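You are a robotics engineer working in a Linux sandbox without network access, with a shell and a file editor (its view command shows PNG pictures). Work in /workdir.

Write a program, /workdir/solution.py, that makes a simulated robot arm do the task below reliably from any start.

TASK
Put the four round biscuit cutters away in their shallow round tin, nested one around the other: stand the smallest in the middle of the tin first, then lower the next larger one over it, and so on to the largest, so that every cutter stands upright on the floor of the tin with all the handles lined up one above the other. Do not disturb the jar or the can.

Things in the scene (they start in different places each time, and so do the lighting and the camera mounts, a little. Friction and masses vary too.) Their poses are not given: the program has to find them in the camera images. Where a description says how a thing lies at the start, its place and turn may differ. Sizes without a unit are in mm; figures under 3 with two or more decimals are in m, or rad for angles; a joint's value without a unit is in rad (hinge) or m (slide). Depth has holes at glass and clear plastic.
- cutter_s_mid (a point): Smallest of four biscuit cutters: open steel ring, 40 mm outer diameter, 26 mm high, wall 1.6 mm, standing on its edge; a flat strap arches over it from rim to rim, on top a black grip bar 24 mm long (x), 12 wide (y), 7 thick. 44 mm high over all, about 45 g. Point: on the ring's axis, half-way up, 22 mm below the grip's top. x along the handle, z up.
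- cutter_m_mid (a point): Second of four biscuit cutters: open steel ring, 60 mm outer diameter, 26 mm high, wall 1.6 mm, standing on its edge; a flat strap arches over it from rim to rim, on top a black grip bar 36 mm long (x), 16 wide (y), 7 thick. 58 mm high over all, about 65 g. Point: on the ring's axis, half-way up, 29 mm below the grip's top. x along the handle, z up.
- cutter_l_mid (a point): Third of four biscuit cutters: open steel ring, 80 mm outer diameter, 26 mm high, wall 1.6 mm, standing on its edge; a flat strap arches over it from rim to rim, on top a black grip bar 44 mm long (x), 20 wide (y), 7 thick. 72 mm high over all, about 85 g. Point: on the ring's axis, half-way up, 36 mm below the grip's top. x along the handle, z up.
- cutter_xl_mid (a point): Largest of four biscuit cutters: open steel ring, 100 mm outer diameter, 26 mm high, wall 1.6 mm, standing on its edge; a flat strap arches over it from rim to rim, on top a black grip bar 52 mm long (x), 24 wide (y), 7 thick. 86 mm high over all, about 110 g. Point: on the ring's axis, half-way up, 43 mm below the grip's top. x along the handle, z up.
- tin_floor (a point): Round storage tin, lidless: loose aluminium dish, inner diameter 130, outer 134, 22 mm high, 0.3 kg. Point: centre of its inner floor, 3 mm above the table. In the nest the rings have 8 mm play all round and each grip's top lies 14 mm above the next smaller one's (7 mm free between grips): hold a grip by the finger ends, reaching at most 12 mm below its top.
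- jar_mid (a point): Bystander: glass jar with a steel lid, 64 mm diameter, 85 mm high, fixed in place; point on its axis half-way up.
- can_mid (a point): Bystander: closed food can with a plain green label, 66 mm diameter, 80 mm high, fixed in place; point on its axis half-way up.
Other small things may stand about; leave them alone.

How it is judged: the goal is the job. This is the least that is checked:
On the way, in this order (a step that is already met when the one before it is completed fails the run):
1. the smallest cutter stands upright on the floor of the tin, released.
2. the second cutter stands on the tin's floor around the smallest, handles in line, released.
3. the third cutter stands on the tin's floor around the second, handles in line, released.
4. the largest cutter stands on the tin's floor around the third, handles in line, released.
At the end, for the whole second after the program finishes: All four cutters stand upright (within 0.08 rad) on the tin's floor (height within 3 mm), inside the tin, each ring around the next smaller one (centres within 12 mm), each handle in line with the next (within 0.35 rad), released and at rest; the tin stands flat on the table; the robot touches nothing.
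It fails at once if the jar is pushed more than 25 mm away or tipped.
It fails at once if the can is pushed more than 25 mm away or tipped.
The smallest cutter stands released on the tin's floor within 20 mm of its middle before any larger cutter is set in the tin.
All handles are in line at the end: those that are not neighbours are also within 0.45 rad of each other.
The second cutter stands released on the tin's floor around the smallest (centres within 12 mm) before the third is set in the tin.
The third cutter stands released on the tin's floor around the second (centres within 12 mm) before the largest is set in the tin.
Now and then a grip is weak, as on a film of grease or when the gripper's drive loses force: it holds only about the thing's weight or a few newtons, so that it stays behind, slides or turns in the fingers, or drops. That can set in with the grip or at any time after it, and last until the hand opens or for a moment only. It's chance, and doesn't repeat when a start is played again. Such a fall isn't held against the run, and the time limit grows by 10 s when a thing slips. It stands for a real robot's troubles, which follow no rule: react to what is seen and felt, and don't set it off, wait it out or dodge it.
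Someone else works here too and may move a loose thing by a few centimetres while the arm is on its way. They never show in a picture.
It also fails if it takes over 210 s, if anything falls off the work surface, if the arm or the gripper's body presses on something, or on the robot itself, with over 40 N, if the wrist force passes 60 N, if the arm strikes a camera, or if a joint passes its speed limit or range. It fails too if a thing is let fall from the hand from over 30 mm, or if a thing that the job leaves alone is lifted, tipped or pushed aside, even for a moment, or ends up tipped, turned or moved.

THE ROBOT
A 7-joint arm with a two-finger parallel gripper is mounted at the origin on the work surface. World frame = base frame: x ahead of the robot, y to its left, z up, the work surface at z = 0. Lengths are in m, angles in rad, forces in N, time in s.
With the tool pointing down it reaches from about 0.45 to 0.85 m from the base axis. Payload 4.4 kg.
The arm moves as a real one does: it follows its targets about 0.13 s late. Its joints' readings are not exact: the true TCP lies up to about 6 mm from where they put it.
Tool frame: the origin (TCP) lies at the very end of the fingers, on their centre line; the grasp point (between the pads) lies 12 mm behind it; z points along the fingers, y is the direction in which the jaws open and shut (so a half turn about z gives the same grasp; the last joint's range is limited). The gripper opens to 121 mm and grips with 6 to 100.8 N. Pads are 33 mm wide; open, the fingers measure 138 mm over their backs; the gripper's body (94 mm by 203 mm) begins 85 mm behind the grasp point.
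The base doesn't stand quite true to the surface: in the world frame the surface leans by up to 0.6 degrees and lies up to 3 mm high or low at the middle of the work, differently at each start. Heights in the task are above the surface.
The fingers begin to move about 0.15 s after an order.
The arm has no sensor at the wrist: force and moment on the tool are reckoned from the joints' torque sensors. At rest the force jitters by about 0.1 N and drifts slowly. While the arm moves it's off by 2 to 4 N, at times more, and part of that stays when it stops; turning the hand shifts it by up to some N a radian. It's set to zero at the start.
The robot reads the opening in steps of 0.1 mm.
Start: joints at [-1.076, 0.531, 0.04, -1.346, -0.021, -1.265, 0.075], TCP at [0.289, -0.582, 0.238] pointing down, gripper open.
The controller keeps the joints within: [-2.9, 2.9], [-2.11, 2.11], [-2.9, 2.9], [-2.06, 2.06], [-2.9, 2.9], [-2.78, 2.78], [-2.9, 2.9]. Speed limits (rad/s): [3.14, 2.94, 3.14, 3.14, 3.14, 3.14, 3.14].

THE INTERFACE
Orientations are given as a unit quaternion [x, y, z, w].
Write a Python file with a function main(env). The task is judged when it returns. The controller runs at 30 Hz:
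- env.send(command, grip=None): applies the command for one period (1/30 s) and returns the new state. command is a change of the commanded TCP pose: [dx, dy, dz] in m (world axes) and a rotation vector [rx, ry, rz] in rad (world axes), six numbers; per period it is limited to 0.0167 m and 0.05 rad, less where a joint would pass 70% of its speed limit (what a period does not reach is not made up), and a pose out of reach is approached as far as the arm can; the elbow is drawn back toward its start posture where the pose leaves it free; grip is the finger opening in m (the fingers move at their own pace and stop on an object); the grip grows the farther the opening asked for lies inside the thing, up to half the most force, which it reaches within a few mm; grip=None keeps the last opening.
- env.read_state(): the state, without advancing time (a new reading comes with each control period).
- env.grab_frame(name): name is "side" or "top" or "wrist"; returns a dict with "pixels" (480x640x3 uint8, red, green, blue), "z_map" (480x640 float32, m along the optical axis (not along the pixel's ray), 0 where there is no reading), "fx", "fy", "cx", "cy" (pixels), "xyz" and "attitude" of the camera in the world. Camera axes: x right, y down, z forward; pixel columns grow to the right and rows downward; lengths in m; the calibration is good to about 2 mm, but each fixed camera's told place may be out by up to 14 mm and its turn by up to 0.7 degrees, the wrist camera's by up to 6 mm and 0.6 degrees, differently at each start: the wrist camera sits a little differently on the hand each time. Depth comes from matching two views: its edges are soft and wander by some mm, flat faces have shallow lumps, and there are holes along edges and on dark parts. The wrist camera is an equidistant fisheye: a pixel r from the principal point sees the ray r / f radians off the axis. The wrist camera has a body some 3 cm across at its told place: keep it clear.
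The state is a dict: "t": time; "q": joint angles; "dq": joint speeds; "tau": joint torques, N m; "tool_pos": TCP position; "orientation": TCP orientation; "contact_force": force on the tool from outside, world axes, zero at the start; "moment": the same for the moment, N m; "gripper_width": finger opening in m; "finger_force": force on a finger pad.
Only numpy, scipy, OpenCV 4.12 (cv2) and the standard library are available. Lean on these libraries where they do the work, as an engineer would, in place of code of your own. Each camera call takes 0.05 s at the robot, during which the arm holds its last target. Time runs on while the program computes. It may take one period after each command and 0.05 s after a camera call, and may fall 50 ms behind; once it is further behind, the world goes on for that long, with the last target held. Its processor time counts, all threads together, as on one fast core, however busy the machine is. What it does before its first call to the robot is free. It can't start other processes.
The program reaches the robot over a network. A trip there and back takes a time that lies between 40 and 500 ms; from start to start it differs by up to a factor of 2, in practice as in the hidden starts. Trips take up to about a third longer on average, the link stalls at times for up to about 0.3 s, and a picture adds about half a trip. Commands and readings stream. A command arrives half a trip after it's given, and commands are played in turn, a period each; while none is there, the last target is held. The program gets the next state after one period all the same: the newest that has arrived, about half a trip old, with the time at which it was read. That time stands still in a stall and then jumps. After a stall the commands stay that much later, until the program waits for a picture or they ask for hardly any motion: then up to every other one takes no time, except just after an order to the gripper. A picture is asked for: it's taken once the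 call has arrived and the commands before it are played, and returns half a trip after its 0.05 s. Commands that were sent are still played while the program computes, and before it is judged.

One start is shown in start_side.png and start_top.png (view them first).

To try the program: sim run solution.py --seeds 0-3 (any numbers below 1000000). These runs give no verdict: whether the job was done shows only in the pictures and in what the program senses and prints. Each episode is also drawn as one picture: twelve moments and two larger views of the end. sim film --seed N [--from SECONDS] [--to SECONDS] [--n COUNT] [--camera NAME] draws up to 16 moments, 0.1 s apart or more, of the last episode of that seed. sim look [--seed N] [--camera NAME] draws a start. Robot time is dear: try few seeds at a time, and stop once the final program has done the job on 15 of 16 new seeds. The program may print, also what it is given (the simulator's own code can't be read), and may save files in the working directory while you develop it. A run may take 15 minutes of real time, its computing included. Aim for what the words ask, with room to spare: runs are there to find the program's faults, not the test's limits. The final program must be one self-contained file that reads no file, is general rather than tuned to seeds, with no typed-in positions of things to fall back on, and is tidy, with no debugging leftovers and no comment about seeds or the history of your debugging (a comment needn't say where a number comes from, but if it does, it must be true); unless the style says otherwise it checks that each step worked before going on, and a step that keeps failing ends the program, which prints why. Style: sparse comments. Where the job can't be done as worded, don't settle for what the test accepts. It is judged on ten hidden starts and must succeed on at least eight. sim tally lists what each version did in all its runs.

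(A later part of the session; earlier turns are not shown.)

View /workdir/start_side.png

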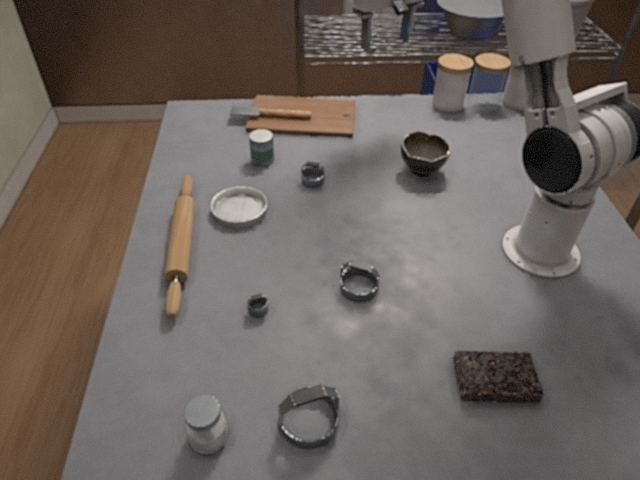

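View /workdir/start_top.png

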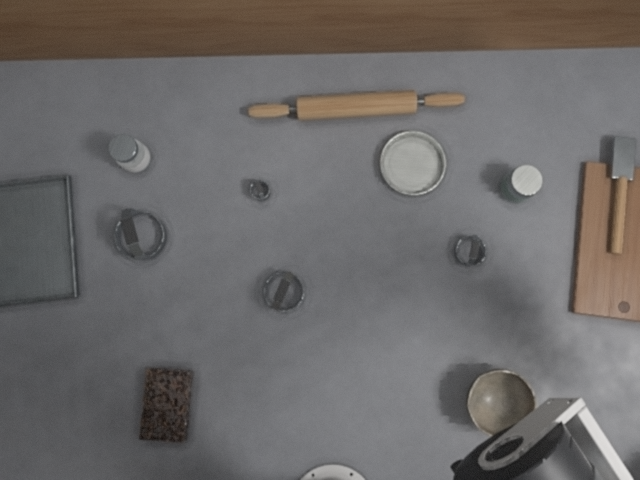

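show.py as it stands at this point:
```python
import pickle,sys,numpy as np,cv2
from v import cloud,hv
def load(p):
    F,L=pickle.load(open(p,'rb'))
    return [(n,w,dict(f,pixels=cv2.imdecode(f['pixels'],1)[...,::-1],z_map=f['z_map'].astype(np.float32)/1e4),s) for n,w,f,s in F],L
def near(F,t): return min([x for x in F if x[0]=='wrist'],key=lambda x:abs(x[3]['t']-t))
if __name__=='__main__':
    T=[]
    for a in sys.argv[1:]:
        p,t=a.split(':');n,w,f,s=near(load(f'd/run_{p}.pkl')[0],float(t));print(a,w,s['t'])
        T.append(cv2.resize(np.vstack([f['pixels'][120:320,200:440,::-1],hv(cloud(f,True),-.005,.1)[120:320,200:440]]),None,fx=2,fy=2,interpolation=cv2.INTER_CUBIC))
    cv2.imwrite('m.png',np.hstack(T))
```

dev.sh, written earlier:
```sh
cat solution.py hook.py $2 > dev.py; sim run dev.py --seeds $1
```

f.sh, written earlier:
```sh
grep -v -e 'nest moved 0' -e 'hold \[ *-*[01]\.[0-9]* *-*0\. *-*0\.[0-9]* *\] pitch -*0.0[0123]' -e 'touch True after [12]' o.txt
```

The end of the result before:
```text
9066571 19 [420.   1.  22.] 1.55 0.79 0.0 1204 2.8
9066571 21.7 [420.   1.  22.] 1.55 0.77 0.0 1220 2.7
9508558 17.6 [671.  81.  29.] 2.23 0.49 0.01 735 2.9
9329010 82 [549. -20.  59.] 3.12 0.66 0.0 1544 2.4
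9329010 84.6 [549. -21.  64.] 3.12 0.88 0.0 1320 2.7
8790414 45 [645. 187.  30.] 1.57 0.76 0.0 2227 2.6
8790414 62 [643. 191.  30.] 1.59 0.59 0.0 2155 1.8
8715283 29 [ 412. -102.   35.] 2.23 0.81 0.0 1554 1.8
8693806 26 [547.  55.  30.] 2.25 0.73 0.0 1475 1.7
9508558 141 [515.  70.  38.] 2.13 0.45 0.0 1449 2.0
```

```bash
cd /workdir; (echo "DROP_RANGE=(.02,.13)"; cat drop.py; echo "_done.update([CUTTERS[_rng.integers(2)],CUTTERS[2+_rng.integers(2)]])") > drop1.py
sh dev.sh 11-14 drop1.py > o.txt; sh f.sh
```

```text
seed 11: ran (144.33 s, 5.09 s of it while the program computed)
  peaks (forces smoothed over 0.04 s; joint_speed as a share of its limit): {'wrist_N': 12.28, 'joint_speed': 0.59}
  printed:
    [7.5] locate smallest [535.0, 54.5, -4.1] yaw -0.913 tilt 0.061 seen 0.97 miss 0.00
    [15.8]   hold [1.  0.  2.8] pitch 0.035 seen 0.66 miss 0.00 ff 50
    [15.8]   nest moved 3.9 seen 0.69 miss 0.00
    [17.4]   hold [1.  0.  2.8] pitch 0.028 seen 0.68 miss 0.00 ff 50
    [22.6] survey 1 [([-0.3, -0.2, 2.9], -0.01, 0.04)] seen 0.95 miss 0.00
    [26.3] locate second [530.5, 235.2, -4.6] yaw -0.908 tilt 0.031 seen 0.92 miss 0.00
    [33.9] DROP the second cutter 0.102
    34.5 s: the second cutter slipped out of the fingers
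    [39.3] locate second [429.4, -202.6, -3.6] yaw -0.932 tilt 0.026 seen 0.95 miss 0.00
    [39.3] found [429.4, -202.6, -3.6] yaw -0.932 tilt 0.026
    [40.9] survey 1 [([-0.4, -0.5, 2.9], 0.02, 0.04)] seen 0.95 miss 0.00
    [42.8] locate second [428.0, -202.4, -3.5] yaw -0.912 tilt 0.016 seen 0.95 miss 0.00
    [57.0] survey 2 [([-0.2, -0.6, 2.9], 0.02, 0.04), ([-0.6, -0.9, 2.7], -0.01, 0.02)] seen 0.94 miss 0.00
    [60.5] locate third [652.9, 175.9, -4.5] yaw -0.069 tilt 0.016 seen 0.97 miss 0.00
    [67.9] DROP the third cutter 0.082
    68.5 s: the third cutter slipped out of the fingers
    [74.3]   fallen? the third cutter [470.4, -193.7, 46.4] yaw -0.497 tilt 2.162 0.8125 0.0
    [74.3] locate third [470.4, -193.7, 46.4] yaw -0.497 tilt 2.162 seen 0.81 miss 0.00
    [74.3] found [470.4, -193.7, 46.4] yaw -0.497 tilt 2.162
    [76.1] survey 2 [([-0.2, -0.5, 2.9], 0.02, 0.04), ([-0.5, -0.9, 2.6], -0.02, 0.01)] seen 0.95 miss 0.00
    [78.6]   fallen? the third cutter [469.9, -194.4, 46.8] yaw -0.495 tilt 2.162 0.8541666666666666 0.0
    [78.6] locate third [469.9, -194.4, 46.7] yaw -0.489 tilt 2.158 seen 0.85 miss 0.00
    [90.0] ring pick [472.9, -188.8, 170.0] yaw 1.085 tilt 2.292 [ 0.32  0.73 -0.26 -1.71 -0.54 -1.28 -0.7 ]
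    [90.0] aside [491.5, -148.5, 25.4] yaw 1.207 tilt 2.292 cutter tilt 0.46
    [100.2]   touch False after 8.9
    [102.4] set aside
    [108.2] locate third [488.7, -162.4, -3.4] yaw -0.366 tilt 0.013 seen 0.93 miss 0.00
    [123.1] survey 3 [([-0.1, -0.7, 2.9], 0.02, 0.04), ([-0.3, -0.9, 2.7], -0.02, 0.01), ([-1.3, -1.6, 2.7], -0.01, 0.01)] seen 0.94 miss 0.00
    [125.9] locate largest [635.9, -273.0, -3.3] yaw 0.382 tilt 0.023 seen 0.95 miss 0.00
    [142.9] survey 4 [([0.2, -1.8, 3.0], 0.02, 0.04), ([-0.1, -1.2, 2.7], -0.02, 0.01), ([-0.7, -2.1, 2.7], -0.01, 0.01), ([-0.3, -3.0, 2.7], -0.01, 0.01)] seen 0.94 miss 0.00
    Done: all four cutters are nested in the tin.
    d/run_215831.pkl
seed 12: ran (173.81 s, 4.22 s of it while the program computed)
  peaks (forces smoothed over 0.04 s; joint_speed as a share of its limit): {'wrist_N': 9.57, 'joint_speed': 0.53}
  printed:
    [7.7] locate smallest [449.2, -139.0, 0.3] yaw -0.492 tilt 0.027 seen 0.94 miss 0.00
    [17.2]   nest moved 2.1 seen 0.67 miss 0.00
    [24.2] survey 1 [([-0.9, -0.3, 2.9], -0.0, 0.05)] seen 0.97 miss 0.00
    [29.6] locate second [578.5, -60.9, 0.5] yaw -0.591 tilt 0.029 seen 0.97 miss 0.00
    [35.7] DROP the second cutter 0.114
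    36.4 s: the second cutter slipped out of the fingers
    [43.0] locate second [687.3, 108.3, -0.1] yaw -0.257 tilt 0.019 seen 0.94 miss 0.00
    [43.0] found [687.3, 108.3, -0.1] yaw -0.257 tilt 0.019
    [44.7] survey 1 [([-0.8, -0.5, 2.9], -0.01, 0.04)] seen 0.94 miss 0.00
    [48.1] locate second [687.6, 107.6, -0.0] yaw -0.249 tilt 0.017 seen 0.95 miss 0.00
    [64.3] survey 2 [([-0.6, -0.4, 2.9], -0.01, 0.04), ([-0.7, -0.5, 2.7], -0.01, 0.03)] seen 0.94 miss 0.00
    [66.9] locate third [401.0, 393.0, -3.0] yaw 0.144 tilt 0.011 seen 0.95 miss 0.00
    [73.7] DROP the third cutter 0.061
    74.3 s: the third cutter slipped out of the fingers
    [81.8]   fallen? the third cutter [557.0, 315.0, 48.1] yaw 1.448 tilt 2.148 0.8020833333333334 0.0
    [81.8] locate third [557.0, 315.0, 48.1] yaw 1.448 tilt 2.148 seen 0.80 miss 0.00
    [81.8] found [557.0, 315.0, 48.1] yaw 1.448 tilt 2.148
    [83.9] survey 1 [([0.7, -0.5, 2.9], -0.01, 0.04), ([8.0, -5.8, 2.8], 0.08, 0.02)] seen 0.92 miss 0.00
    [85.3] locate second [691.2, 203.9, 2.4] yaw 0.388 tilt 0.010 seen 0.90 miss 0.00
    [92.7] survey 1 [([1.6, -1.7, 1.7], 0.06, 0.0), ([9.5, -5.2, 1.6], 0.09, 0.01)] seen 0.88 miss 0.00
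    [94.4]   nest moved 1.1 seen 0.46 miss 0.00
    [102.0] survey 2 [([2.1, -2.0, 1.7], 0.06, 0.0), ([1.2, -1.1, 2.6], -0.02, 0.03)] seen 0.94 miss 0.00
    [104.6]   fallen? the third cutter [556.7, 315.3, 47.6] yaw 1.458 tilt 2.143 0.7916666666666666 0.0
    [104.6] locate third [556.5, 315.1, 47.6] yaw 1.451 tilt 2.145 seen 0.79 miss 0.00
    [113.3] ring pick [549.8, 314.1, 170.0] yaw 0.013 tilt 2.245 [ 1.58  0.96 -0.88 -1.84 -0.45 -0.51  1.55]
    [113.3] aside [521.5, 301.5, 24.9] yaw -0.976 tilt 2.292 cutter tilt 0.44
    [126.0]   touch True after 7.3
    [128.2] set aside
    [133.9] locate third [539.4, 286.0, -1.8] yaw 0.890 tilt 0.015 seen 0.98 miss 0.00
    [154.3] survey 3 [([2.7, -1.6, 1.7], 0.06, 0.0), ([1.4, -1.0, 2.6], -0.02, 0.03), ([1.6, -0.6, 2.6], 0.02, 0.01)] seen 0.94 miss 0.00
    [156.4] locate largest [458.0, 88.6, -1.1] yaw 0.318 tilt 0.010 seen 0.94 miss 0.00
    [172.3] survey 4 [([3.7, -1.3, 1.7], 0.06, 0.0), ([1.7, -1.0, 2.6], -0.02, 0.03), ([2.5, -0.3, 2.6], 0.02, 0.01), ([1.2, -0.5, 2.6], 0.01, 0.01)] seen 0.93 miss 0.00
    Done: all four cutters are nested in the tin.
    d/run_286382.pkl
seed 13: ran (136.12 s, 5.27 s of it while the program computed)
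  peaks (forces smoothed over 0.04 s; joint_speed as a share of its limit): {'wrist_N': 19.29, 'joint_speed': 0.34}; upsets: ['cutter_s was moved 32 mm at 4.2 s']
  printed:
    [7.6] locate smallest [621.0, -0.8, -2.3] yaw -0.558 tilt 0.031 seen 0.95 miss 0.00
    [20.0]   nest moved 4.7 seen 0.66 miss 0.00
    [27.7] survey 1 [([-0.7, -0.3, 2.9], -0.01, 0.05)] seen 0.96 miss 0.00
    [30.6] locate second [438.8, -0.9, -1.4] yaw -1.023 tilt 0.017 seen 0.92 miss 0.00
    [37.5] DROP the second cutter 0.095
    38.1 s: the second cutter slipped out of the fingers
    [43.6] locate second [357.6, -257.2, -1.8] yaw -1.013 tilt 0.013 seen 0.94 miss 0.00
    [43.6] found [357.6, -257.2, -1.8] yaw -1.013 tilt 0.013
    [46.9] survey 1 [([-0.9, -0.2, 2.9], 0.02, 0.05)] seen 0.95 miss 0.00
    [48.6] locate second [357.0, -257.8, -1.7] yaw -1.006 tilt 0.023 seen 0.96 miss 0.00
    [59.9]   nest moved 1.2 seen 0.42 miss 0.00
    [65.3] survey 2 [([-0.6, -0.4, 2.9], 0.02, 0.05), ([-0.8, 0.3, 2.7], -0.0, 0.01)] seen 0.95 miss 0.00
    [70.4] locate third [484.6, -205.9, -2.8] yaw 0.431 tilt 0.004 seen 0.96 miss 0.00
    [76.3] DROP the third cutter 0.098
    77.0 s: the third cutter slipped out of the fingers
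    [85.1]   fallen? the third cutter [471.7, -255.0, 9.4] yaw -0.196 tilt 0.307 0.8958333333333334 0.0
    [85.1] locate third [471.7, -255.0, 9.4] yaw -0.196 tilt 0.307 seen 0.90 miss 0.00
    [85.1] found [471.7, -255.0, 9.4] yaw -0.196 tilt 0.307
    [87.7]   fallen? the third cutter [470.7, -254.1, 8.3] yaw -0.190 tilt 0.300 0.7916666666666666 0.0
    [87.7] survey 2 [([-0.7, -0.6, 2.9], 0.02, 0.05), ([-0.8, -0.1, 2.7], -0.0, 0.01), ([40.6, 87.0, 10.6], 0.45, 0.3)] seen 0.79 miss 0.00
    [90.8]   fallen? the third cutter [471.9, -254.3, 9.1] yaw -0.207 tilt 0.301 0.8645833333333334 0.0
    [90.8] locate third [471.9, -254.3, 9.1] yaw -0.207 tilt 0.301 seen 0.86 miss 0.00
    [99.4] survey 2 [([-0.9, -1.0, 2.9], 0.02, 0.05), ([-1.1, -1.6, 1.6], -0.03, 0.03), ([43.0, 86.6, 9.7], 0.45, 0.3)] seen 0.85 miss 0.00
    [109.0] survey 3 [([-0.7, -0.5, 2.9], 0.02, 0.05), ([-1.0, -0.6, 1.6], -0.03, 0.03), ([-0.2, -1.7, 2.7], -0.02, 0.01)] seen 0.94 miss 0.00
    [114.6] locate largest [488.7, 293.4, -1.4] yaw -0.025 tilt 0.012 seen 0.94 miss 0.00
    [131.7]   touch True after 3.0
    [134.6] survey 4 [([-0.8, -1.2, 2.9], 0.02, 0.05), ([-0.8, -0.9, 1.6], -0.03, 0.03), ([0.4, -2.1, 2.8], -0.02, 0.01), ([-0.1, -1.9, 2.7], 0.0, 0.01)] seen 0.96 miss 0.00
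    Done: all four cutters are nested in the tin.
    d/run_160856.pkl
seed 14: ran (198.97 s, 6.25 s of it while the program computed)
  peaks (forces smoothed over 0.04 s; joint_speed as a share of its limit): {'wrist_N': 30.93, 'joint_speed': 0.59}
  printed:
    [9.5] locate smallest [442.0, 198.4, -2.2] yaw 0.548 tilt 0.025 seen 0.96 miss 0.00
    [17.6]   nest moved 6.1 seen 0.66 miss 0.00
    [25.8] survey 1 [([-0.6, 0.0, 2.9], -0.0, 0.04)] seen 0.93 miss 0.00
    [31.3] locate second [653.2, 187.8, -1.9] yaw 0.649 tilt 0.015 seen 0.96 miss 0.00
    [38.4] DROP the second cutter 0.026
    39.0 s: the second cutter slipped out of the fingers
    [45.4]   fallen? the second cutter [410.6, -55.0, 42.5] yaw -1.140 tilt 2.084 0.78125 0.0
    [45.4] locate second [410.6, -55.0, 42.5] yaw -1.140 tilt 2.084 seen 0.78 miss 0.00
    [45.4] found [410.6, -55.0, 42.5] yaw -1.140 tilt 2.084
    [47.6]   fallen? the second cutter [410.2, -55.2, 42.7] yaw -1.158 tilt 2.081 0.90625 0.0
    [47.6] survey 0 [([-27.2, -24.2, 3.0], 0.12, 0.04), ([-18.5, 16.6, 43.3], -1.02, 2.08)] seen 0.91 miss 0.00
    [49.7]   fallen? the second cutter [410.3, -55.0, 42.6] yaw -1.153 tilt 2.088 0.8229166666666666 0.0
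    [49.7] locate second [410.3, -55.0, 42.7] yaw -1.154 tilt 2.091 seen 0.82 miss 0.00
    [57.5] ring pick [418.9, -49.9, 170.0] yaw 0.537 tilt 2.929 [ 0.23  0.37 -0.22 -1.87 -0.03 -1.09 -0.51]
    [57.5] aside [506.5, 91.5, 28.4] yaw -1.463 tilt 2.292 cutter tilt 1.03
    [68.1]   touch False after 8.8
    [70.4] set aside
    [73.5] survey 0 [([-27.6, -23.7, 2.9], 0.0, 0.03)] seen 0.96 miss 0.00
    [75.1] locate smallest [401.7, -95.9, 2.4] yaw -0.020 tilt 0.048 seen 0.94 miss 0.00
    [89.0] survey 1 [([-0.5, 1.1, 3.0], -0.0, 0.05)] seen 0.95 miss 0.00
    [94.8]   fallen? the second cutter [504.8, 120.6, 39.6] yaw 0.006 tilt 2.185 0.6979166666666666 0.0
    [94.8] locate second [504.8, 120.6, 39.6] yaw 0.006 tilt 2.185 seen 0.70 miss 0.00
    [105.5] ring pick [504.8, 126.7, 170.0] yaw 1.568 tilt 2.292 [ 0.86  0.78 -0.23 -1.58 -0.49 -1.4  -0.68]
    [105.5] aside [506.5, 121.5, 21.5] yaw -1.406 tilt 2.292 cutter tilt 0.49
    [115.4]   touch True after 8.1
    [117.6] set aside
    [123.5] locate second [507.7, 104.5, -1.7] yaw -0.136 tilt 0.004 seen 0.92 miss 0.00
    [138.9] survey 2 [([-0.3, 0.7, 3.0], -0.0, 0.05), ([-0.3, 0.3, 2.6], 0.01, 0.03)] seen 0.95 miss 0.00
    [140.9] locate third [384.4, -219.7, -0.5] yaw -0.794 tilt 0.014 seen 0.94 miss 0.00
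    [156.0] survey 3 [([0.4, 0.9, 3.0], -0.0, 0.05), ([0.0, 0.5, 2.6], 0.01, 0.03), ([0.3, 0.2, 2.6], -0.01, 0.02)] seen 0.95 miss 0.00
    [161.0] locate largest [618.8, -78.5, -0.8] yaw -0.103 tilt 0.007 seen 0.95 miss 0.00
    [168.7] DROP the largest cutter 0.027
    169.3 s: the largest cutter slipped out of the fingers
    [174.1] locate largest [415.4, -74.2, 1.7] yaw 0.203 tilt 0.012 seen 0.92 miss 0.00
    [174.1] found [415.4, -74.2, 1.7] yaw 0.203 tilt 0.012
    [175.7] survey 3 [([1.3, 1.5, 3.1], -0.0, 0.05), ([1.5, 1.1, 2.7], 0.01, 0.03), ([-1.0, 0.4, 2.6], -0.01, 0.02), ([-12.6, -2.1, 2.6], 0.2, 0.01)] seen 0.95 miss 0.00
    [177.2] locate largest [414.9, -73.7, 1.5] yaw 0.188 tilt 0.011 seen 0.93 miss 0.00
    185.1 s: the hand met something on its way
    [185.1] aside [476.5, -223.5, 76.9] yaw -0.439 tilt 3.135 cutter tilt 0.00
    194.4 s: the hand met something on its way
    [194.4] aside [476.5, -223.5, 76.9] yaw -0.439 tilt 3.135 cutter tilt 0.00
    197.5 s: the hand met something on its way
    Stopped: time ran out with 3 cutters nested.
    d/run_383121.pkl
seed 11 drawn, picture: /workdir/pics/film_25_11.png
seed 12 drawn, picture: /workdir/pics/film_25_12.png
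seed 13 drawn, picture: /workdir/pics/film_25_13.png
seed 14 drawn, picture: /workdir/pics/film_25_14.png
4 run
```

```bash
cd /workdir; sim film --seed 14 --from 180 --to 198 --n 16 --camera wrist; python3 - <<'E'
from show import *
F,L=load('d/run_383121.pkl')
for s,c,g in L[::4]:
    if 179<s['t']<199:print(round(s['t'],1),np.round(s['tool_pos']*1e3),np.round(s['contact_force']),round(s['finger_force']),round(s['gripper_width']*1e3,1),np.round(s['q'][3],2))
E
```

```text
picture: /workdir/pics/part_0_14.png
179.1 [414. -73. 109.] [-0.  1. -1.] 0 72.4 -2.04
179.2 [414. -73. 108.] [ 1.  1. -0.] 0 54.2 -2.04
179.4 [414. -73. 105.] [ 1.  2. -1.] 0 50.3 -2.04
179.5 [414. -74.  99.] [-1.  2. -1.] 0 50.0 -2.05
179.6 [414. -74.  94.] [ 1.  2. -1.] 0 50.0 -2.05
179.8 [414. -74.  89.] [-0.  3. -0.] 0 50.0 -2.05
179.9 [414. -74.  84.] [-0.  1. -2.] 0 50.0 -2.05
180.0 [414. -74.  80.] [ 1.  1. -1.] 0 50.0 -2.05
180.2 [414. -74.  79.] [ 1.  0. -2.] 0 50.0 -2.05
180.3 [414. -74.  79.] [ 1.  0. -2.] 0 50.0 -2.05
180.4 [414. -74.  79.] [ 1.  0. -2.] 0 50.0 -2.05
180.6 [414. -74.  79.] [ 1.  0. -2.] 0 47.3 -2.05
180.7 [414. -74.  79.] [ 1.  0. -2.] 0 28.1 -2.05
180.8 [414. -74.  79.] [ 1.  0. -2.] 50 23.6 -2.05
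181.0 [414. -74.  79.] [ 1.  0. -2.] 50 23.6 -2.05
181.1 [414. -74.  79.] [ 1.  0. -2.] 50 23.6 -2.05
181.2 [414. -74.  79.] [ 1.  0. -2.] 50 23.6 -2.05
181.4 [414. -74.  79.] [ 1.  1. -4.] 50 23.6 -2.05
181.5 [414. -73.  84.] [ 1.  0. -4.] 50 23.6 -2.04
181.6 [414. -74.  93.] [ 0. -0. -3.] 50 23.6 -2.04
181.8 [414. -74. 102.] [ 1.  1. -4.] 50 23.6 -2.03
181.9 [414. -74. 112.] [-1. -0. -3.] 50 23.6 -2.02
182.0 [414. -74. 121.] [-1.  0. -4.] 50 23.6 -2.01
182.2 [414. -74. 130.] [ 1. -0. -4.] 50 23.6 -2.0
182.3 [414. -74. 139.] [-0. -0. -3.] 50 23.6 -1.98
182.4 [414. -74. 149.] [ 2.  1. -3.] 50 23.6 -1.97
182.6 [415. -74. 158.] [ 0.  1. -2.] 50 23.6 -1.96
182.7 [415. -74. 163.] [ 0. -2. -2.] 50 23.6 -1.95
183.2 [414. -74. 165.] [-0. -2. -4.] 50 23.6 -1.95
183.3 [414. -74. 165.] [-0. -2. -4.] 50 23.6 -1.95
183.5 [414. -74. 165.] [-0. -2. -3.] 50 23.6 -1.95
183.6 [414. -74. 165.] [-0. -2. -3.] 50 23.6 -1.95
183.7 [416. -78. 161.] [-1.  1. -1.] 50 23.6 -1.95
183.9 [419. -94. 149.] [ 0.  4. -2.] 50 23.6 -1.95
184.0 [ 423. -114.  135.] [-1.  2. -1.] 50 23.6 -1.94
184.1 [ 426. -137.  130.] [-1.  7. 17.] 50 23.6 -1.92
184.3 [ 429. -161.  130.] [1. 6. 7.] 50 23.6 -1.9
184.4 [ 429. -185.  135.] [ 1. -1. -2.] 50 23.6 -1.87
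184.5 [ 429. -190.  137.] [ 1. -4. -2.] 50 23.6 -1.87
184.7 [ 427. -168.  130.] [ 1.  0. -3.] 50 23.6 -1.9
184.8 [ 426. -142.  129.] [ 0.  0. -2.] 50 23.6 -1.92
184.9 [ 424. -118.  133.] [-0. -1. -5.] 50 23.6 -1.94
185.1 [421. -96. 145.] [-0. -1. -4.] 50 23.6 -1.95
185.2 [418. -79. 158.] [ 0.  3. -2.] 50 23.6 -1.95
185.3 [416. -73. 164.] [-0.  1. -1.] 50 23.6 -1.95
185.5 [415. -73. 164.] [-0.  1. -2.] 50 23.6 -1.95
185.6 [415. -76. 162.] [-3.  1. -2.] 50 23.6 -1.95
185.7 [423. -87. 152.] [-0.  0. -0.] 50 23.6 -1.94
185.9 [ 432. -105.  137.] [-0.  2. -1.] 50 23.6 -1.92
186.0 [ 442. -126.  129.] [-3.  3. 12.] 50 23.6 -1.89
186.1 [ 453. -150.  127.] [ 0.  2. -2.] 50 23.6 -1.84
186.3 [ 462. -174.  126.] [-0.  4.  1.] 50 23.6 -1.8
186.3 [ 463. -179.  125.] [-1.  2. -3.] 50 23.6 -1.8
186.5 [ 472. -217.  116.] [-1. -0. -3.] 50 23.6 -1.74
186.7 [ 474. -219.  114.] [-3.  3. -2.] 50 23.6 -1.74
186.8 [ 477. -222.  109.] [-1.  1. -4.] 50 23.6 -1.74
186.9 [ 477. -223.  107.] [-1.  1. -4.] 50 23.6 -1.74
187.1 [ 477. -223.  107.] [-1.  1. -4.] 50 23.6 -1.75
187.2 [ 477. -223.  107.] [-0.  1. -4.] 50 23.6 -1.75
187.3 [ 477. -223.  107.] [-0.  2. -4.] 50 23.6 -1.75
187.5 [ 477. -223.  107.] [ 0.  2. -4.] 50 23.6 -1.76
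187.6 [ 477. -223.  107.] [ 0.  2. -4.] 50 23.6 -1.76
187.7 [ 477. -223.  107.] [ 0.  2. -4.] 50 23.6 -1.76
187.9 [ 477. -223.  107.] [ 0.  2. -4.] 50 23.6 -1.77
188.0 [ 476. -224.  107.] [ 0.  2. -4.] 50 23.6 -1.77
188.1 [ 476. -224.  107.] [ 0.  2. -4.] 50 23.6 -1.77
188.3 [ 476. -224.  107.] [ 1.  2. -4.] 50 23.6 -1.77
188.4 [ 476. -224.  107.] [ 0.  2. -4.] 50 23.6 -1.78
188.5 [ 476. -224.  107.] [ 0.  2. -4.] 50 23.6 -1.78
188.7 [ 476. -224.  107.] [ 1.  2. -4.] 50 23.6 -1.78
188.8 [ 476. -224.  107.] [ 0.  2. -4.] 50 23.6 -1.78
188.9 [ 476. -224.  107.] [ 0.  2. -4.] 50 23.6 -1.78
189.1 [ 476. -224.  107.] [ 0.  2. -4.] 50 23.6 -1.79
189.2 [ 476. -224.  107.] [ 0.  2. -4.] 50 23.6 -1.79
189.3 [ 476. -224.  107.] [ 0.  2. -4.] 50 23.6 -1.79
189.5 [ 476. -224.  107.] [ 0.  2. -4.] 50 23.6 -1.79
189.6 [ 477. -224.  107.] [ 0.  2. -4.] 50 23.6 -1.79
189.7 [ 476. -224.  107.] [ 0.  2. -4.] 50 23.6 -1.79
189.9 [ 476. -224.  107.] [ 0.  2. -4.] 50 23.6 -1.79
190.0 [ 476. -224.  107.] [ 0.  2. -4.] 50 23.6 -1.8
190.1 [ 476. -224.  107.] [ 0.  2. -4.] 50 23.6 -1.8
190.3 [ 476. -224.  107.] [ 0.  2. -4.] 50 23.6 -1.8
190.4 [ 477. -224.  107.] [ 0.  2. -4.] 50 23.6 -1.8
190.5 [ 477. -223.  107.] [ 0.  2. -4.] 50 23.6 -1.8
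190.7 [ 476. -224.  107.] [-0.  2. -4.] 50 23.6 -1.8
190.8 [ 477. -224.  107.] [ 0.  2. -4.] 50 23.6 -1.8
190.9 [ 477. -223.  107.] [-0.  2. -4.] 50 23.6 -1.8
191.1 [ 477. -223.  107.] [-0.  2. -4.] 50 23.6 -1.8
191.2 [ 477. -223.  107.] [-0.  2. -4.] 50 23.6 -1.8
191.3 [ 477. -223.  107.] [-0.  2. -4.] 50 23.6 -1.81
191.5 [ 477. -223.  107.] [-0.  2. -4.] 50 23.6 -1.81
191.6 [ 477. -223.  107.] [-0.  2. -4.] 50 23.6 -1.81
191.7 [ 477. -223.  107.] [-0.  2. -4.] 50 23.6 -1.81
191.9 [ 477. -223.  107.] [-0.  2. -4.] 50 23.6 -1.81
192.0 [ 477. -223.  107.] [-0.  2. -4.] 50 23.6 -1.81
192.1 [ 477. -223.  107.] [ 0.  2. -4.] 50 23.6 -1.81
192.8 [ 477. -224.  107.] [-0.  2. -4.] 50 23.6 -1.81
192.9 [ 477. -224.  107.] [-0.  2. -4.] 50 23.6 -1.81
193.0 [ 477. -224.  107.] [ 0.  2. -4.] 50 23.6 -1.81
193.2 [ 477. -223.  107.] [-0.  2. -3.] 50 23.6 -1.81
193.3 [ 477. -223.  106.] [-1.  2. -3.] 50 23.6 -1.81
193.4 [ 477. -224.  104.] [-0.  0. -2.] 50 23.6 -1.82
193.6 [ 477. -224.  102.] [-2.  1.  9.] 50 23.6 -1.82
193.7 [ 477. -224.  100.] [-3.  1. 15.] 50 23.6 -1.82
193.8 [ 477. -225.   98.] [-4.  2. 21.] 50 23.6 -1.82
194.0 [ 477. -225.   98.] [-5.  3. 16.] 50 23.6 -1.82
194.1 [ 477. -224.   99.] [-2.  2.  1.] 50 23.6 -1.82
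194.2 [ 476. -224.  101.] [ 0.  0. -3.] 50 23.6 -1.82
194.4 [ 476. -224.  104.] [-1.  0. -5.] 50 23.6 -1.82
194.5 [ 476. -224.  106.] [-1. -0. -4.] 50 23.6 -1.82
194.6 [ 476. -224.  107.] [-2.  1. -4.] 50 23.6 -1.82
194.8 [ 477. -224.  107.] [-2.  1. -4.] 50 23.6 -1.82
194.9 [ 477. -224.  107.] [-2.  1. -4.] 50 23.6 -1.82
195.0 [ 477. -224.  107.] [-2.  1. -4.] 50 23.6 -1.82
195.2 [ 477. -224.  107.] [-2.  1. -4.] 50 23.6 -1.82
195.7 [ 476. -223.  107.] [-2.  1. -3.] 50 23.6 -1.82
195.8 [ 476. -223.  107.] [-2.  1. -3.] 50 23.6 -1.82
195.9 [ 476. -223.  107.] [-2.  1. -3.] 50 23.6 -1.82
196.1 [ 476. -223.  107.] [-2.  1. -3.] 50 23.6 -1.82
196.2 [ 477. -224.  106.] [-2.  0. -3.] 50 23.6 -1.82
196.3 [ 477. -224.  104.] [-2.  0. -3.] 50 23.6 -1.82
196.5 [ 477. -223.  101.] [-1. -1.  1.] 50 23.6 -1.83
196.6 [ 476. -224.   99.] [-3.  0.  9.] 50 23.6 -1.83
196.7 [ 477. -225.   98.] [-5. -0. 25.] 50 23.6 -1.83
196.9 [ 477. -226.   97.] [-5.  1. 30.] 50 23.6 -1.83
197.0 [ 477. -225.   97.] [-4.  0. 20.] 50 23.6 -1.83
197.1 [ 477. -225.   98.] [-3. -1.  6.] 50 23.6 -1.83
197.3 [ 476. -224.  100.] [-1. -1. -3.] 50 23.6 -1.83
197.4 [ 476. -223.  102.] [-1. -1. -4.] 50 23.6 -1.83
```

View /workdir/pics/part_0_14.png

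```bash
cd /workdir; sed -n '/^class Arm/,$p' solution.py
```

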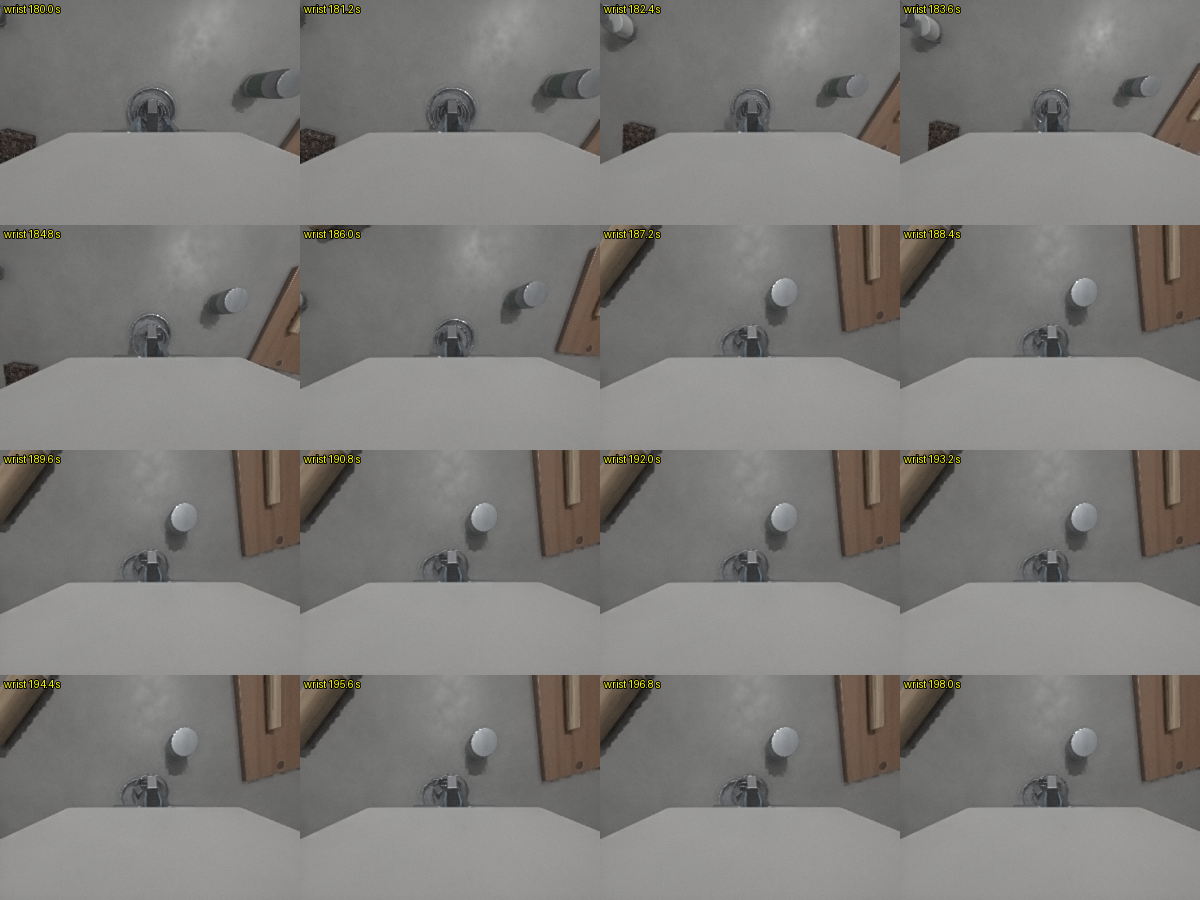

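```text
class Arm:
    def __init__(self, env):
        self.env = env
        self.state = env.read_state()
        self.target = self.measured()
        self.holding = None
        self.held_width = 0.0

    def measured(self):
        return Pose(np.array(self.state["tool_pos"]), Rotation.from_quat(self.state["orientation"]))

    def force(self):
        return np.array(self.state["contact_force"])

    def step(self, pose=None, grip=None):
        pose = pose or self.target
        command = np.r_[pose.pos - self.target.pos, (pose.rot * self.target.rot.inv()).as_rotvec()]
        self.target = pose
        self.state = self.env.send(command, grip)
        if self.holding and self.state["gripper_width"] < self.held_width - 0.003:
            name, self.holding = self.holding.name, None
            raise Dropped(f"{name} slipped out of the fingers")

    def wait(self, seconds, until=lambda: False):
        start = self.state["t"]
        while self.state["t"] < start + seconds:
            self.step()
            if until():
                return True
        return False

    def arrived(self):
        now = self.measured()
        return (np.linalg.norm(now.pos - self.target.pos) < 0.0015 and np.abs(self.state["dq"]).max() < 0.02
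                and (now.rot * self.target.rot.inv()).magnitude() < 0.01)

    def follow(self, goal, speed, path=(), force_limit=22):
        """Move smoothly through the points `path` to `goal`; back off on meeting anything."""
        points = np.vstack([self.target.pos, *path, goal.pos])
        run = np.r_[0, np.cumsum(np.linalg.norm(np.diff(points, axis=0), axis=1) + 1e-9)]
        first, last = twist(self.target), twist(goal)
        turn = np.linalg.norm(last - first) + abs(azimuth(goal.pos) - azimuth(self.target.pos))
        share = np.linspace(0, 1, int(RATE * max(run[-1] / speed, turn / 1.1)) + 2)
        track = np.c_[np.array([np.interp(share * run[-1], run, p) for p in points.T]).T,
                      first + share[:, None] * (last - first)]
        window = np.hanning(13)
        track = ndimage.convolve1d(np.pad(track, ((5, 5), (0, 0)), "edge"), window / window.sum(), 0, mode="nearest")
        rest, trail = self.force(), [self.target]

        def check():
            if np.linalg.norm(self.force() - rest) > force_limit:
                for pose in trail[::-1][:RATE]:
                    self.step(pose)
                raise Setback("the hand met something on its way")

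        for row in track:
            trail.append(Pose(row[:3], about_z(azimuth(row[:3])) * Rotation.from_rotvec(row[3:]) * DOWN))
            self.step(trail[-1])
            check()
        return self.wait(1.5, lambda: check() or self.arrived())

    def move(self, goal, speed, path=(), force_limit=22):
        if not self.follow(goal, speed, path, force_limit):
            self.target = self.measured()
            if not self.follow(goal, min(speed, 0.1), (), force_limit):
                self.target = self.measured()
                if np.linalg.norm(self.target.pos - goal.pos) > 0.003:
                    raise Setback("the arm does not reach its goal")

    def touch_down(self, travel):
        """Creep down until the load rests on something, at most `travel`."""
        forces = [self.force()[2]]
        for _ in range(int(travel / 0.0001)):
            self.step(self.target.shifted(-0.0001 * UP))
            forces.append(self.force()[2])
            if forces[-1] - min(forces) > 3.5:
                self.step(Pose(self.measured().pos, self.target.rot))
                return True
        return self.wait(0.5, lambda: self.force()[2] - min(forces) > 3.5)

    def open(self, width):
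        self.holding = None
        self.step(grip=width)
        if not self.wait(2.5, lambda: abs(self.state["gripper_width"] - width) < 0.002):
            raise Setback("the fingers do not open")

    def close_on(self, cutter, width):
        self.step(grip=width - 0.006)
        self.wait(1.5, lambda: self.state["finger_force"] > 35 or self.state["gripper_width"] < width - 0.004)
        self.wait(0.15)
        if abs(self.state["gripper_width"] - width) > 0.0025:
            raise Setback(f"the fingers did not close properly on {cutter.name}")
        self.holding, self.held_width = cutter, width


class WristCamera:
    """The wrist camera, with its mount corrected by where it sees the fingers."""

    def __init__(self, arm):
        self.arm = arm
        frames = [arm.env.grab_frame("wrist") for _ in range(2)]
        self.rays = pixel_rays(frames[0], True)
        self.told_mount = arm.measured().inv() * camera_pose(frames[0])
        self.mount = self.told_mount.shifted(-np.mean([self.finger_error(frame) for frame in frames], axis=0))

    def finger_error(self, frame):
        half = self.arm.state["gripper_width"] / 2
        p = self.told_mount.apply((self.rays * frame["z_map"][..., None])[frame["z_map"] > 0])
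        p = p[(np.abs(p[:, 0]) < 0.03) & (np.abs(p[:, 1]) < half + 0.025) & (np.abs(p[:, 2] + 0.044) < 0.032)]
        x, y, z = p.T
        low = z > 0.01 - PAD_LENGTH
        front = np.median(x[low & (np.abs(x - np.percentile(x[low], 85)) < 0.0015)])
        pads = low & (np.abs(front - x - 0.012) < 0.008)
        middle = (np.median(y[pads & (y < 0)]) + np.median(y[pads & (y > 0)])) / 2
        pad_ends = ~low & (np.abs(front - x - 0.006) < 0.004) & (np.abs(np.abs(y - middle) - half - 0.0014) < 0.0008)
        error = np.array([front - PAD_HALF_WIDTH, middle, np.median(z[pad_ends]) + PAD_LENGTH])
        if not np.linalg.norm(error) < 0.015:
            raise Setback("the wrist camera does not see the fingers where they should be")
        return error

    def look(self):
        frame = self.arm.env.grab_frame("wrist")
        self.arm.step()
        tool = camera_pose(frame) * self.told_mount.inv()
        return View(frame, self.rays, tool * self.mount, tool, self.arm.state["gripper_width"])


class Job:
    def __init__(self, env):
        self.arm = Arm(env)
        self.home = self.arm.target
        self.map = HeightMap(*overhead_cloud(env))
        self.camera = WristCamera(self.arm)
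        self.poses = {}
        for shape in [TIN] + CUTTERS:
            score, self.poses[shape] = self.map.match(shape)
            if score < 0.4:
                raise Setback(f"{shape.name} is not in the overhead picture")
        self.overhead_error = None
        self.held = None
        self.lost = None
        self.nested = 0
        self.nest_yaw = azimuth(self.poses[TIN].pos)
        self.nest_known = True
        self.setbacks = dict.fromkeys(CUTTERS, 0)

    def hang(self, rot, opening):
        """How far the fingers and what they hold reach below the TCP with the tool turned by `rot`."""
        points = np.array([[x * PAD_HALF_WIDTH, y * (opening / 2 + 0.009), 0] for x in (-1, 1) for y in (-1, 1)])
        if self.arm.holding:
            points = np.r_[points, self.held.apply(self.arm.holding.outline)]
        return -rot.apply(points)[:, 2].min()

    def travel(self, goal):
        start, cutter = self.arm.target, self.arm.holding
        hang = max(self.hang(start.rot, LOOK_OPENING), self.hang(goal.rot, LOOK_OPENING), 0.02)
        radius = cutter.radius if cutter else 0.06
        if min(start.tilt, goal.tilt) < np.pi - 0.3:
            radius = 0.17
        self.arm.move(goal, 0.2 if cutter else 0.3, self.map.route(start.pos, goal.pos, radius, hang, bool(cutter)))

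    def look_from_above(self, pos, yaw, height=LOOK_HEIGHT):
        goal = tool_down(np.r_[pos[:2], height], yaw)
        goal = goal.shifted(goal.rot.apply([-0.02, 0, 0]))
        goal.pos[:2] *= np.clip(np.hypot(*goal.pos[:2]), 0.40, 0.82) / np.hypot(*goal.pos[:2])
        self.arm.step(grip=LOOK_OPENING)
        self.travel(goal)
        return self.camera.look()

    def in_tin(self, cutter):
        return gap(self.poses[cutter].pos, self.poses[TIN].pos) < TIN.radius + cutter.radius - 0.005

    def sight(self, view, cutter, reach):
        """The cutter's pose in the view, whichever way it lies, or None."""
        guess = self.poses[cutter]
        fit = view.refine(cutter, view.find_upright(cutter, guess, reach, 0.0015).pose, View.FREE)
        if not (fit.good(0.75, 0.03) and fit.pose.tilt < UPRIGHT):
            fit = max(fit, view.refine(cutter, guess, View.FREE), view.find_fallen(cutter, guess, min(reach, 0.06)),
                      key=lambda f: f.score)
        return fit.pose if fit.good(0.4) else None

    def locate(self, cutter):
        """Find the cutter with the wrist camera and take it off the map of obstacles."""
        guess = self.poses[cutter]
        view = self.look_from_above(guess.apply(cutter.height / 3 * UP),
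                                    guess.yaw if guess.tilt < MAX_LEAN else azimuth(guess.pos))
        if self.overhead_error is None:
            self.overhead_error = self.map.align(view.points, view.plane)
            self.poses = {shape: rough.shifted(self.overhead_error) for shape, rough in self.poses.items()}
        pose = self.sight(view, cutter, 0.08)
        if pose is None:
            self.lost = cutter
            raise Setback(f"{cutter.name} is not where it was expected")
        self.poses[cutter] = pose
        self.map.mark(pose.apply(cutter.height / 2 * UP), cutter.radius + 0.02, 0)
        self.map.update(view.cloud_without(cutter, pose), view.plane)
        return view

    def find_lost(self, cutter):
        """Look for something new near where the cutter last was and, failing that, on the whole table."""
        last = self.poses[cutter].pos
        view = self.look_from_above(last * 0.95, azimuth(last), 0.27)
        place = self.map.newcomer(view.cloud, view.plane, last, 0.25)
        if place is None and self.sight(view, cutter, 0.08) is None:
            self.travel(self.home)
            points, plane = overhead_cloud(self.arm.env)
            points += self.overhead_error
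            score, upright = HeightMap(points, plane).match(cutter)
            place = upright.pos if score > 0.85 else self.map.newcomer(points, plane, last, 0.6)
            if place is None:
                raise Setback(f"{cutter.name} is nowhere to be seen")
        if place is not None:
            self.poses[cutter] = Pose(place, about_z(azimuth(place)))
        self.locate(cutter)
        self.map.mark(self.poses[cutter].pos, cutter.radius, cutter.height)
        self.lost = None
        if min(gap(p, self.poses[TIN].pos) for p in (last, self.poses[cutter].pos)) < 0.16:
            self.nest_known = False

    def hand_fits(self, tool, opening):
        return within_reach(tool) and self.map.clears(tool.apply(hand_points(opening)))

    def grip_grasp(self, cutter):
        """Tool pose for taking the cutter by its grip, or None if it leans too far for that."""
        pose = self.poses[cutter]
        level = tool_down(pose.apply((cutter.height - GRIP_DEPTH) * UP), pose.yaw)
        if abs(wrap_half(level.yaw - self.arm.target.yaw)) < 0.3:
            level.rot = about_z(self.arm.target.yaw + wrap_half(level.yaw - self.arm.target.yaw)) * DOWN
        if pose.tilt < UPRIGHT:
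            return level
        aligned = min((pose.rot * about_z(flip) * DOWN * level.rot.inv() for flip in (0, np.pi)), key=Rotation.magnitude)
        for share in (1, 0.5, 0):
            tool = Pose(level.pos, aligned ** share * level.rot)
            if pose.tilt < MAX_LEAN and (1 - share) * pose.tilt < 0.35 and self.hand_fits(tool, cutter.width + 0.026):
                return tool
        return None

    def pick_by_grip(self, cutter):
        for _ in range(3):
            grasp = self.grip_grasp(cutter)
            above = grasp.shifted(-0.03 * grasp.axis)
            self.arm.move(above, 0.15, [np.r_[above.pos[:2], max(above.pos[2], self.arm.target.pos[2] - 0.03)]])
            fit = self.camera.look().refine(cutter, self.poses[cutter], View.FREE)
            shift = gap(fit.pose.pos, self.poses[cutter].pos)
            if fit.good(0.35):
                self.poses[cutter] = fit.pose
            if not fit.good(0.35) or self.grip_grasp(cutter) is None:
                raise Setback(f"{cutter.name} has moved")
            if shift < 0.005:
                break
        grasp = self.grip_grasp(cutter)
        self.arm.step(grip=cutter.width + 0.026)
        self.arm.move(grasp, 0.04, force_limit=10)
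        self.arm.close_on(cutter, cutter.width)
        self.held = cutter.hanging(-np.arcsin(grasp.rot.inv().apply(self.poses[cutter].axis)[0]))
        on_table = not self.in_tin(cutter) and self.poses[cutter].tilt < UPRIGHT
        self.arm.move(grasp.shifted((0.02 if on_table else cutter.height) * UP), 0.07)
        self.check_hold(self.camera.look())
        if self.held.pos[2] > cutter.height - 0.003:
            raise Setback(f"{cutter.name} has slid to the very ends of the fingers")

    def pick_by_ring(self, cutter, view):
        """Take a toppled cutter across its ring, with the hand leaning so that it can turn it upright."""
        pose = self.poses[cutter]
        middle = pose.apply(RING_HEIGHT / 2 * UP)
        level = tool_down(middle, azimuth(pose.hinge) + np.pi / 2)
        floor = TIN_FLOOR * self.in_tin(cutter)
        options = []
        for lean, roll, (depth, play) in product(np.linspace(min(MAX_LEAN, pose.tilt / 2), 0, 5), (0, 0.3, -0.3),
                                                 ((0.006, 0.018), (0.003, 0.009))):
            rot = Rotation.from_rotvec(roll * pose.axis) * Rotation.from_rotvec(-lean * pose.hinge) * level.rot
            tool, opening = Pose(middle + rot.apply(depth * UP), rot), cutter.diameter + play
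            short = floor + 0.003 + self.hang(rot, opening) - height_above(view.plane, tool.pos)
            if short < depth:
                options.append((tool.shifted(max(short, 0) * UP), opening))
        grasp, opening = next((option for option in options if self.hand_fits(*option)), (None, None))
        if grasp is None:
            raise Setback(f"there is no room to take hold of {cutter.name} as it lies")
        above = Pose(np.r_[grasp.pos[:2], LOOK_HEIGHT + 0.02], grasp.rot)
        self.arm.step(grip=opening)
        self.travel(above)
        self.arm.move(grasp.shifted(0.025 * UP), 0.1)
        self.arm.move(grasp, 0.025, force_limit=10)
        self.arm.close_on(cutter, cutter.diameter)
        self.held = grasp.inv() * pose
        self.arm.move(above, 0.1)

    def check_hold(self, view):
        """Measure how the cutter hangs in the fingers."""
        cutter = self.arm.holding
        slid = view.refine(cutter, view.tool * self.held, View.HELD[:2], (0.015, 0.006))
        fit = view.refine(cutter, slid.pose, View.HELD, (0.004, 0.002))
        if not fit.good(0.3):
            raise Setback(f"{cutter.name} does not hang in the fingers as it should")
        self.held = view.tool.inv() * fit.pose
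        if self.held.tilt < np.pi - 0.15:
            raise Setback(f"{cutter.name} hangs askew in the fingers")

    def tool_for(self, pose):
        """Tool pose that brings the held cutter upright to `pose`."""
        rot = tool_down(pose.pos, pose.yaw).rot
        slant = self.held.rot * DOWN.inv()
        if slant.magnitude() > 0.05:
            rot = rot * slant.inv()
        return Pose(pose.pos - rot.apply(self.held.pos), rot)

    def seat(self, index):
        """Where cutter `index` belongs: around the one before, drawn a little toward the tin's middle."""
        tin = self.poses[TIN]
        inner = self.poses[CUTTERS[index - 1]].pos if index else tin.pos
        xy = inner[:2] + np.clip((tin.pos - inner)[:2] / 2, -0.002, 0.002)
        return Pose(np.r_[xy, tin.pos[2] + TIN_FLOOR], about_z(self.nest_yaw))

    def track_nest(self, view, reach):
        """Follow the tin and its nested cutters as one body; returns how far they moved."""
        shapes = [TIN] + CUTTERS[:self.nested]
        origin = self.poses[TIN]
        nest = Nest([(shape, origin.inv() * self.poses[shape]) for shape in shapes])
        fit = view.find_upright(nest, origin, reach)
        if not fit.good(0.15):
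            raise Setback("the tin and the cutters in it are not as they were")
        for shape in shapes:
            self.poses[shape] = self.poses[shape].shifted(fit.pose.pos - origin.pos)
        return gap(fit.pose.pos, origin.pos)

    def nest_cutter(self, cutter):
        index = CUTTERS.index(cutter)
        hover = ((CUTTERS[index - 1] if index else TIN).height + 0.014) * UP
        for _ in range(5):
            if index and not self.nest_known:
                self.inspect_from_beside(cutter)
            seat = self.seat(index)
            self.travel(self.tool_for(seat.shifted(hover)))
            view = self.camera.look()
            self.check_hold(view)
            moved = self.track_nest(view, 0.07)
            self.nest_known = moved < 0.008
            if moved < 0.005:
                break
        else:
            raise Setback("the tin does not stay in place")
        self.nest_known = False
        low = self.tool_for(self.seat(index).shifted(0.014 * UP))
        self.arm.move(low, 0.05, [self.tool_for(self.seat(index).shifted(hover)).pos], force_limit=10)
        view = self.camera.look()
        self.check_hold(view)
        self.track_nest(view, 0.006)
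        self.set_down(self.seat(index))
        self.let_go()

    def inspect_from_beside(self, cutter):
        """The held cutter hides the handles below it, so look at them from one side."""
        tin = self.poses[TIN]
        spots = [tin.pos + about_z(self.nest_yaw).apply([0, side * (0.085 + cutter.radius), 0]) for side in (-1, 1)]
        tallest = self.map.tallest_within(cutter.radius + 0.01)
        spot = min(spots, key=lambda p: tallest[self.map.cells(p)] + 0.1 * gap(p, self.arm.target.pos))
        self.travel(tool_down(np.r_[spot[:2], LOOK_HEIGHT], self.nest_yaw))
        self.assess_nest(self.camera.look())
        if CUTTERS[self.nested] is not cutter:
            raise Setback(f"{CUTTERS[self.nested].name} has been knocked out of place")

    def set_down(self, seat):
        """Lower until contact is felt or, as a weak grip passes on no force, seen."""
        cutter = self.arm.holding
        self.poses[cutter] = seat
        for _ in range(3):
            self.arm.move(self.tool_for(seat.shifted(0.002 * UP)), 0.015, force_limit=8)
            if self.arm.touch_down(0.004):
                return
            view = self.camera.look()
            self.check_hold(view)
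            if height_above(view.plane, view.tool.apply(self.held.pos)) < TIN_FLOOR + 0.002:
                return
            seat = view.standing(seat.pos, seat.yaw, TIN_FLOOR)
        raise Setback(f"{cutter.name} does not touch down")

    def let_go(self):
        self.arm.open(min(self.arm.state["gripper_width"] + 0.02, 0.12))
        self.arm.move(self.arm.target.shifted((0.025 if self.arm.target.tilt > np.pi - 0.3 else 0.1) * UP), 0.1)

    def aside_pose(self):
        """Tool pose that rests the held cutter on bare table, as upright as the hand can turn it."""
        level = Pose(np.zeros(3), DOWN) * self.held
        rot = Rotation.from_rotvec(min(level.tilt, MAX_LEAN) * level.hinge) * DOWN
        opening = self.arm.held_width + 0.02
        # Should the cutter fall over again, it is easier to take when it has fallen across the arm's direction.
        turns = (1.5, -1.5) if level.tilt > MAX_LEAN else (0, 1.5, -1.5)
        for spot, turn in product(self.map.free_spots(self.arm.target.pos, self.arm.holding.radius + 0.02 * level.tilt), turns):
            tool = Pose(np.r_[spot, self.hang(rot, opening)], about_z(azimuth(spot) + turn) * rot)
            if self.hand_fits(tool, opening):
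                return tool
        raise Setback("there is no free spot on the table")

    def set_aside(self):
        cutter, tool = self.arm.holding, self.aside_pose()
        self.travel(tool.shifted((0.03 if tool.tilt > np.pi - 0.3 else LOOK_HEIGHT) * UP))
        self.arm.move(tool.shifted(0.03 * UP), 0.1)
        tool = tool.shifted(self.camera.look().standing(tool.pos, 0).pos * UP)
        self.arm.move(tool.shifted(0.007 * UP), 0.02, force_limit=8)
        self.arm.touch_down(0.009)
        self.poses[cutter] = tool * self.held
        self.map.mark(self.poses[cutter].pos, cutter.radius, cutter.height)
        self.let_go()

    def seated(self, view, index, strict):
        pose = self.poses[CUTTERS[index]]
        inner = self.poses[CUTTERS[index - 1] if index else TIN]
        turn = abs(wrap_half(pose.yaw - self.nest_yaw)) if index else 0
        play, twist = (0.0045, 0.12) if strict else (0.009, 0.22)
        return (gap(pose.pos, inner.pos) < play and turn < twist and pose.tilt < UPRIGHT
                and abs(height_above(view.plane, pose.pos) - TIN_FLOOR) < 0.0025)

    def survey_nest(self):
        view = self.look_from_above(self.poses[TIN].pos, self.nest_yaw)
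        self.map.update(view.cloud[::2], view.plane)
        self.assess_nest(view)

    def assess_nest(self, view):
        """Measure the tin and what is in it, and count the cutters that stand as they should."""
        old = self.poses[TIN]
        inside = [cutter for cutter in CUTTERS if self.in_tin(cutter) and cutter is not self.arm.holding]
        tin = view.find_upright(TIN, old, 0.11)
        if not tin.good(0.3):
            raise Setback("the tin is not where it was")
        self.poses[TIN] = tin.pose
        for cutter in inside:
            self.poses[cutter] = self.poses[cutter].shifted(tin.pose.pos - old.pos)
            if cutter is not inside[-1]:
                fit = view.refine(cutter, self.poses[cutter], View.FLAT[:2], (0.003,))
                if fit.good(0.1):
                    self.poses[cutter] = fit.pose
                    continue
            self.poses[cutter] = self.sight(view, cutter, 0.07) or self.poses[cutter].shifted(0.01 * UP)
        if CUTTERS[0] in inside:
            turn = wrap_half(self.poses[CUTTERS[0]].yaw - self.nest_yaw)
            self.nest_yaw += turn if abs(turn) > 0.12 else 0
        self.nested = 0
        for index, cutter in enumerate(CUTTERS):
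            if cutter not in inside or not self.seated(view, index, cutter is inside[-1] and self.setbacks[cutter] < 3):
                break
            self.nested += 1
        self.nest_known = True

    def next_cutter(self):
        """Any larger cutter in the way comes out first."""
        in_the_way = [cutter for cutter in CUTTERS[self.nested + 1:] if self.in_tin(cutter)]
        return in_the_way[-1] if in_the_way else CUTTERS[min(self.nested, len(CUTTERS) - 1)]

    def attempt(self):
        if self.arm.holding:
            self.set_aside()
        elif self.lost:
            self.find_lost(self.lost)
        elif not self.nest_known:
            self.survey_nest()
        else:
            cutter = self.next_cutter()
            view = self.locate(cutter)
            if self.in_tin(cutter):
                self.nest_known = False
            if self.grip_grasp(cutter) is None:
                self.pick_by_ring(cutter, view)
                return
            self.pick_by_grip(cutter)
            if cutter is CUTTERS[self.nested]:
                self.nest_cutter(cutter)
                self.survey_nest()
                if self.nested <= CUTTERS.index(cutter):
                    raise Setback(f"{cutter.name} does not stand as it should")

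    def recover(self, cutter, setback):
        print(f"{self.arm.state['t']:.1f} s: {setback}")
        self.setbacks[cutter] += 1
        if self.setbacks[cutter] > MAX_SETBACKS:
            raise Setback(f"{cutter.name} keeps failing: {setback}")
        if isinstance(setback, Dropped):
            self.poses[cutter] = Pose(self.arm.measured().pos * [1, 1, 0], about_z(self.arm.target.yaw))
            self.lost = cutter
        if not self.arm.holding:
            self.let_go()

    def run(self):
        while self.nested < len(CUTTERS):
            if self.arm.state["t"] > TIME_LIMIT:
                raise Setback(f"time ran out with {self.nested} cutters nested")
            cutter = self.arm.holding or self.lost or self.next_cutter()
            try:
                self.attempt()
            except Setback as setback:
                self.recover(cutter, setback)


def main(env):
    try:
        Job(env).run()
        print("Done: all four cutters are nested in the tin.")
    except Setback as setback:
        print(f"Stopped: {setback}.")
```

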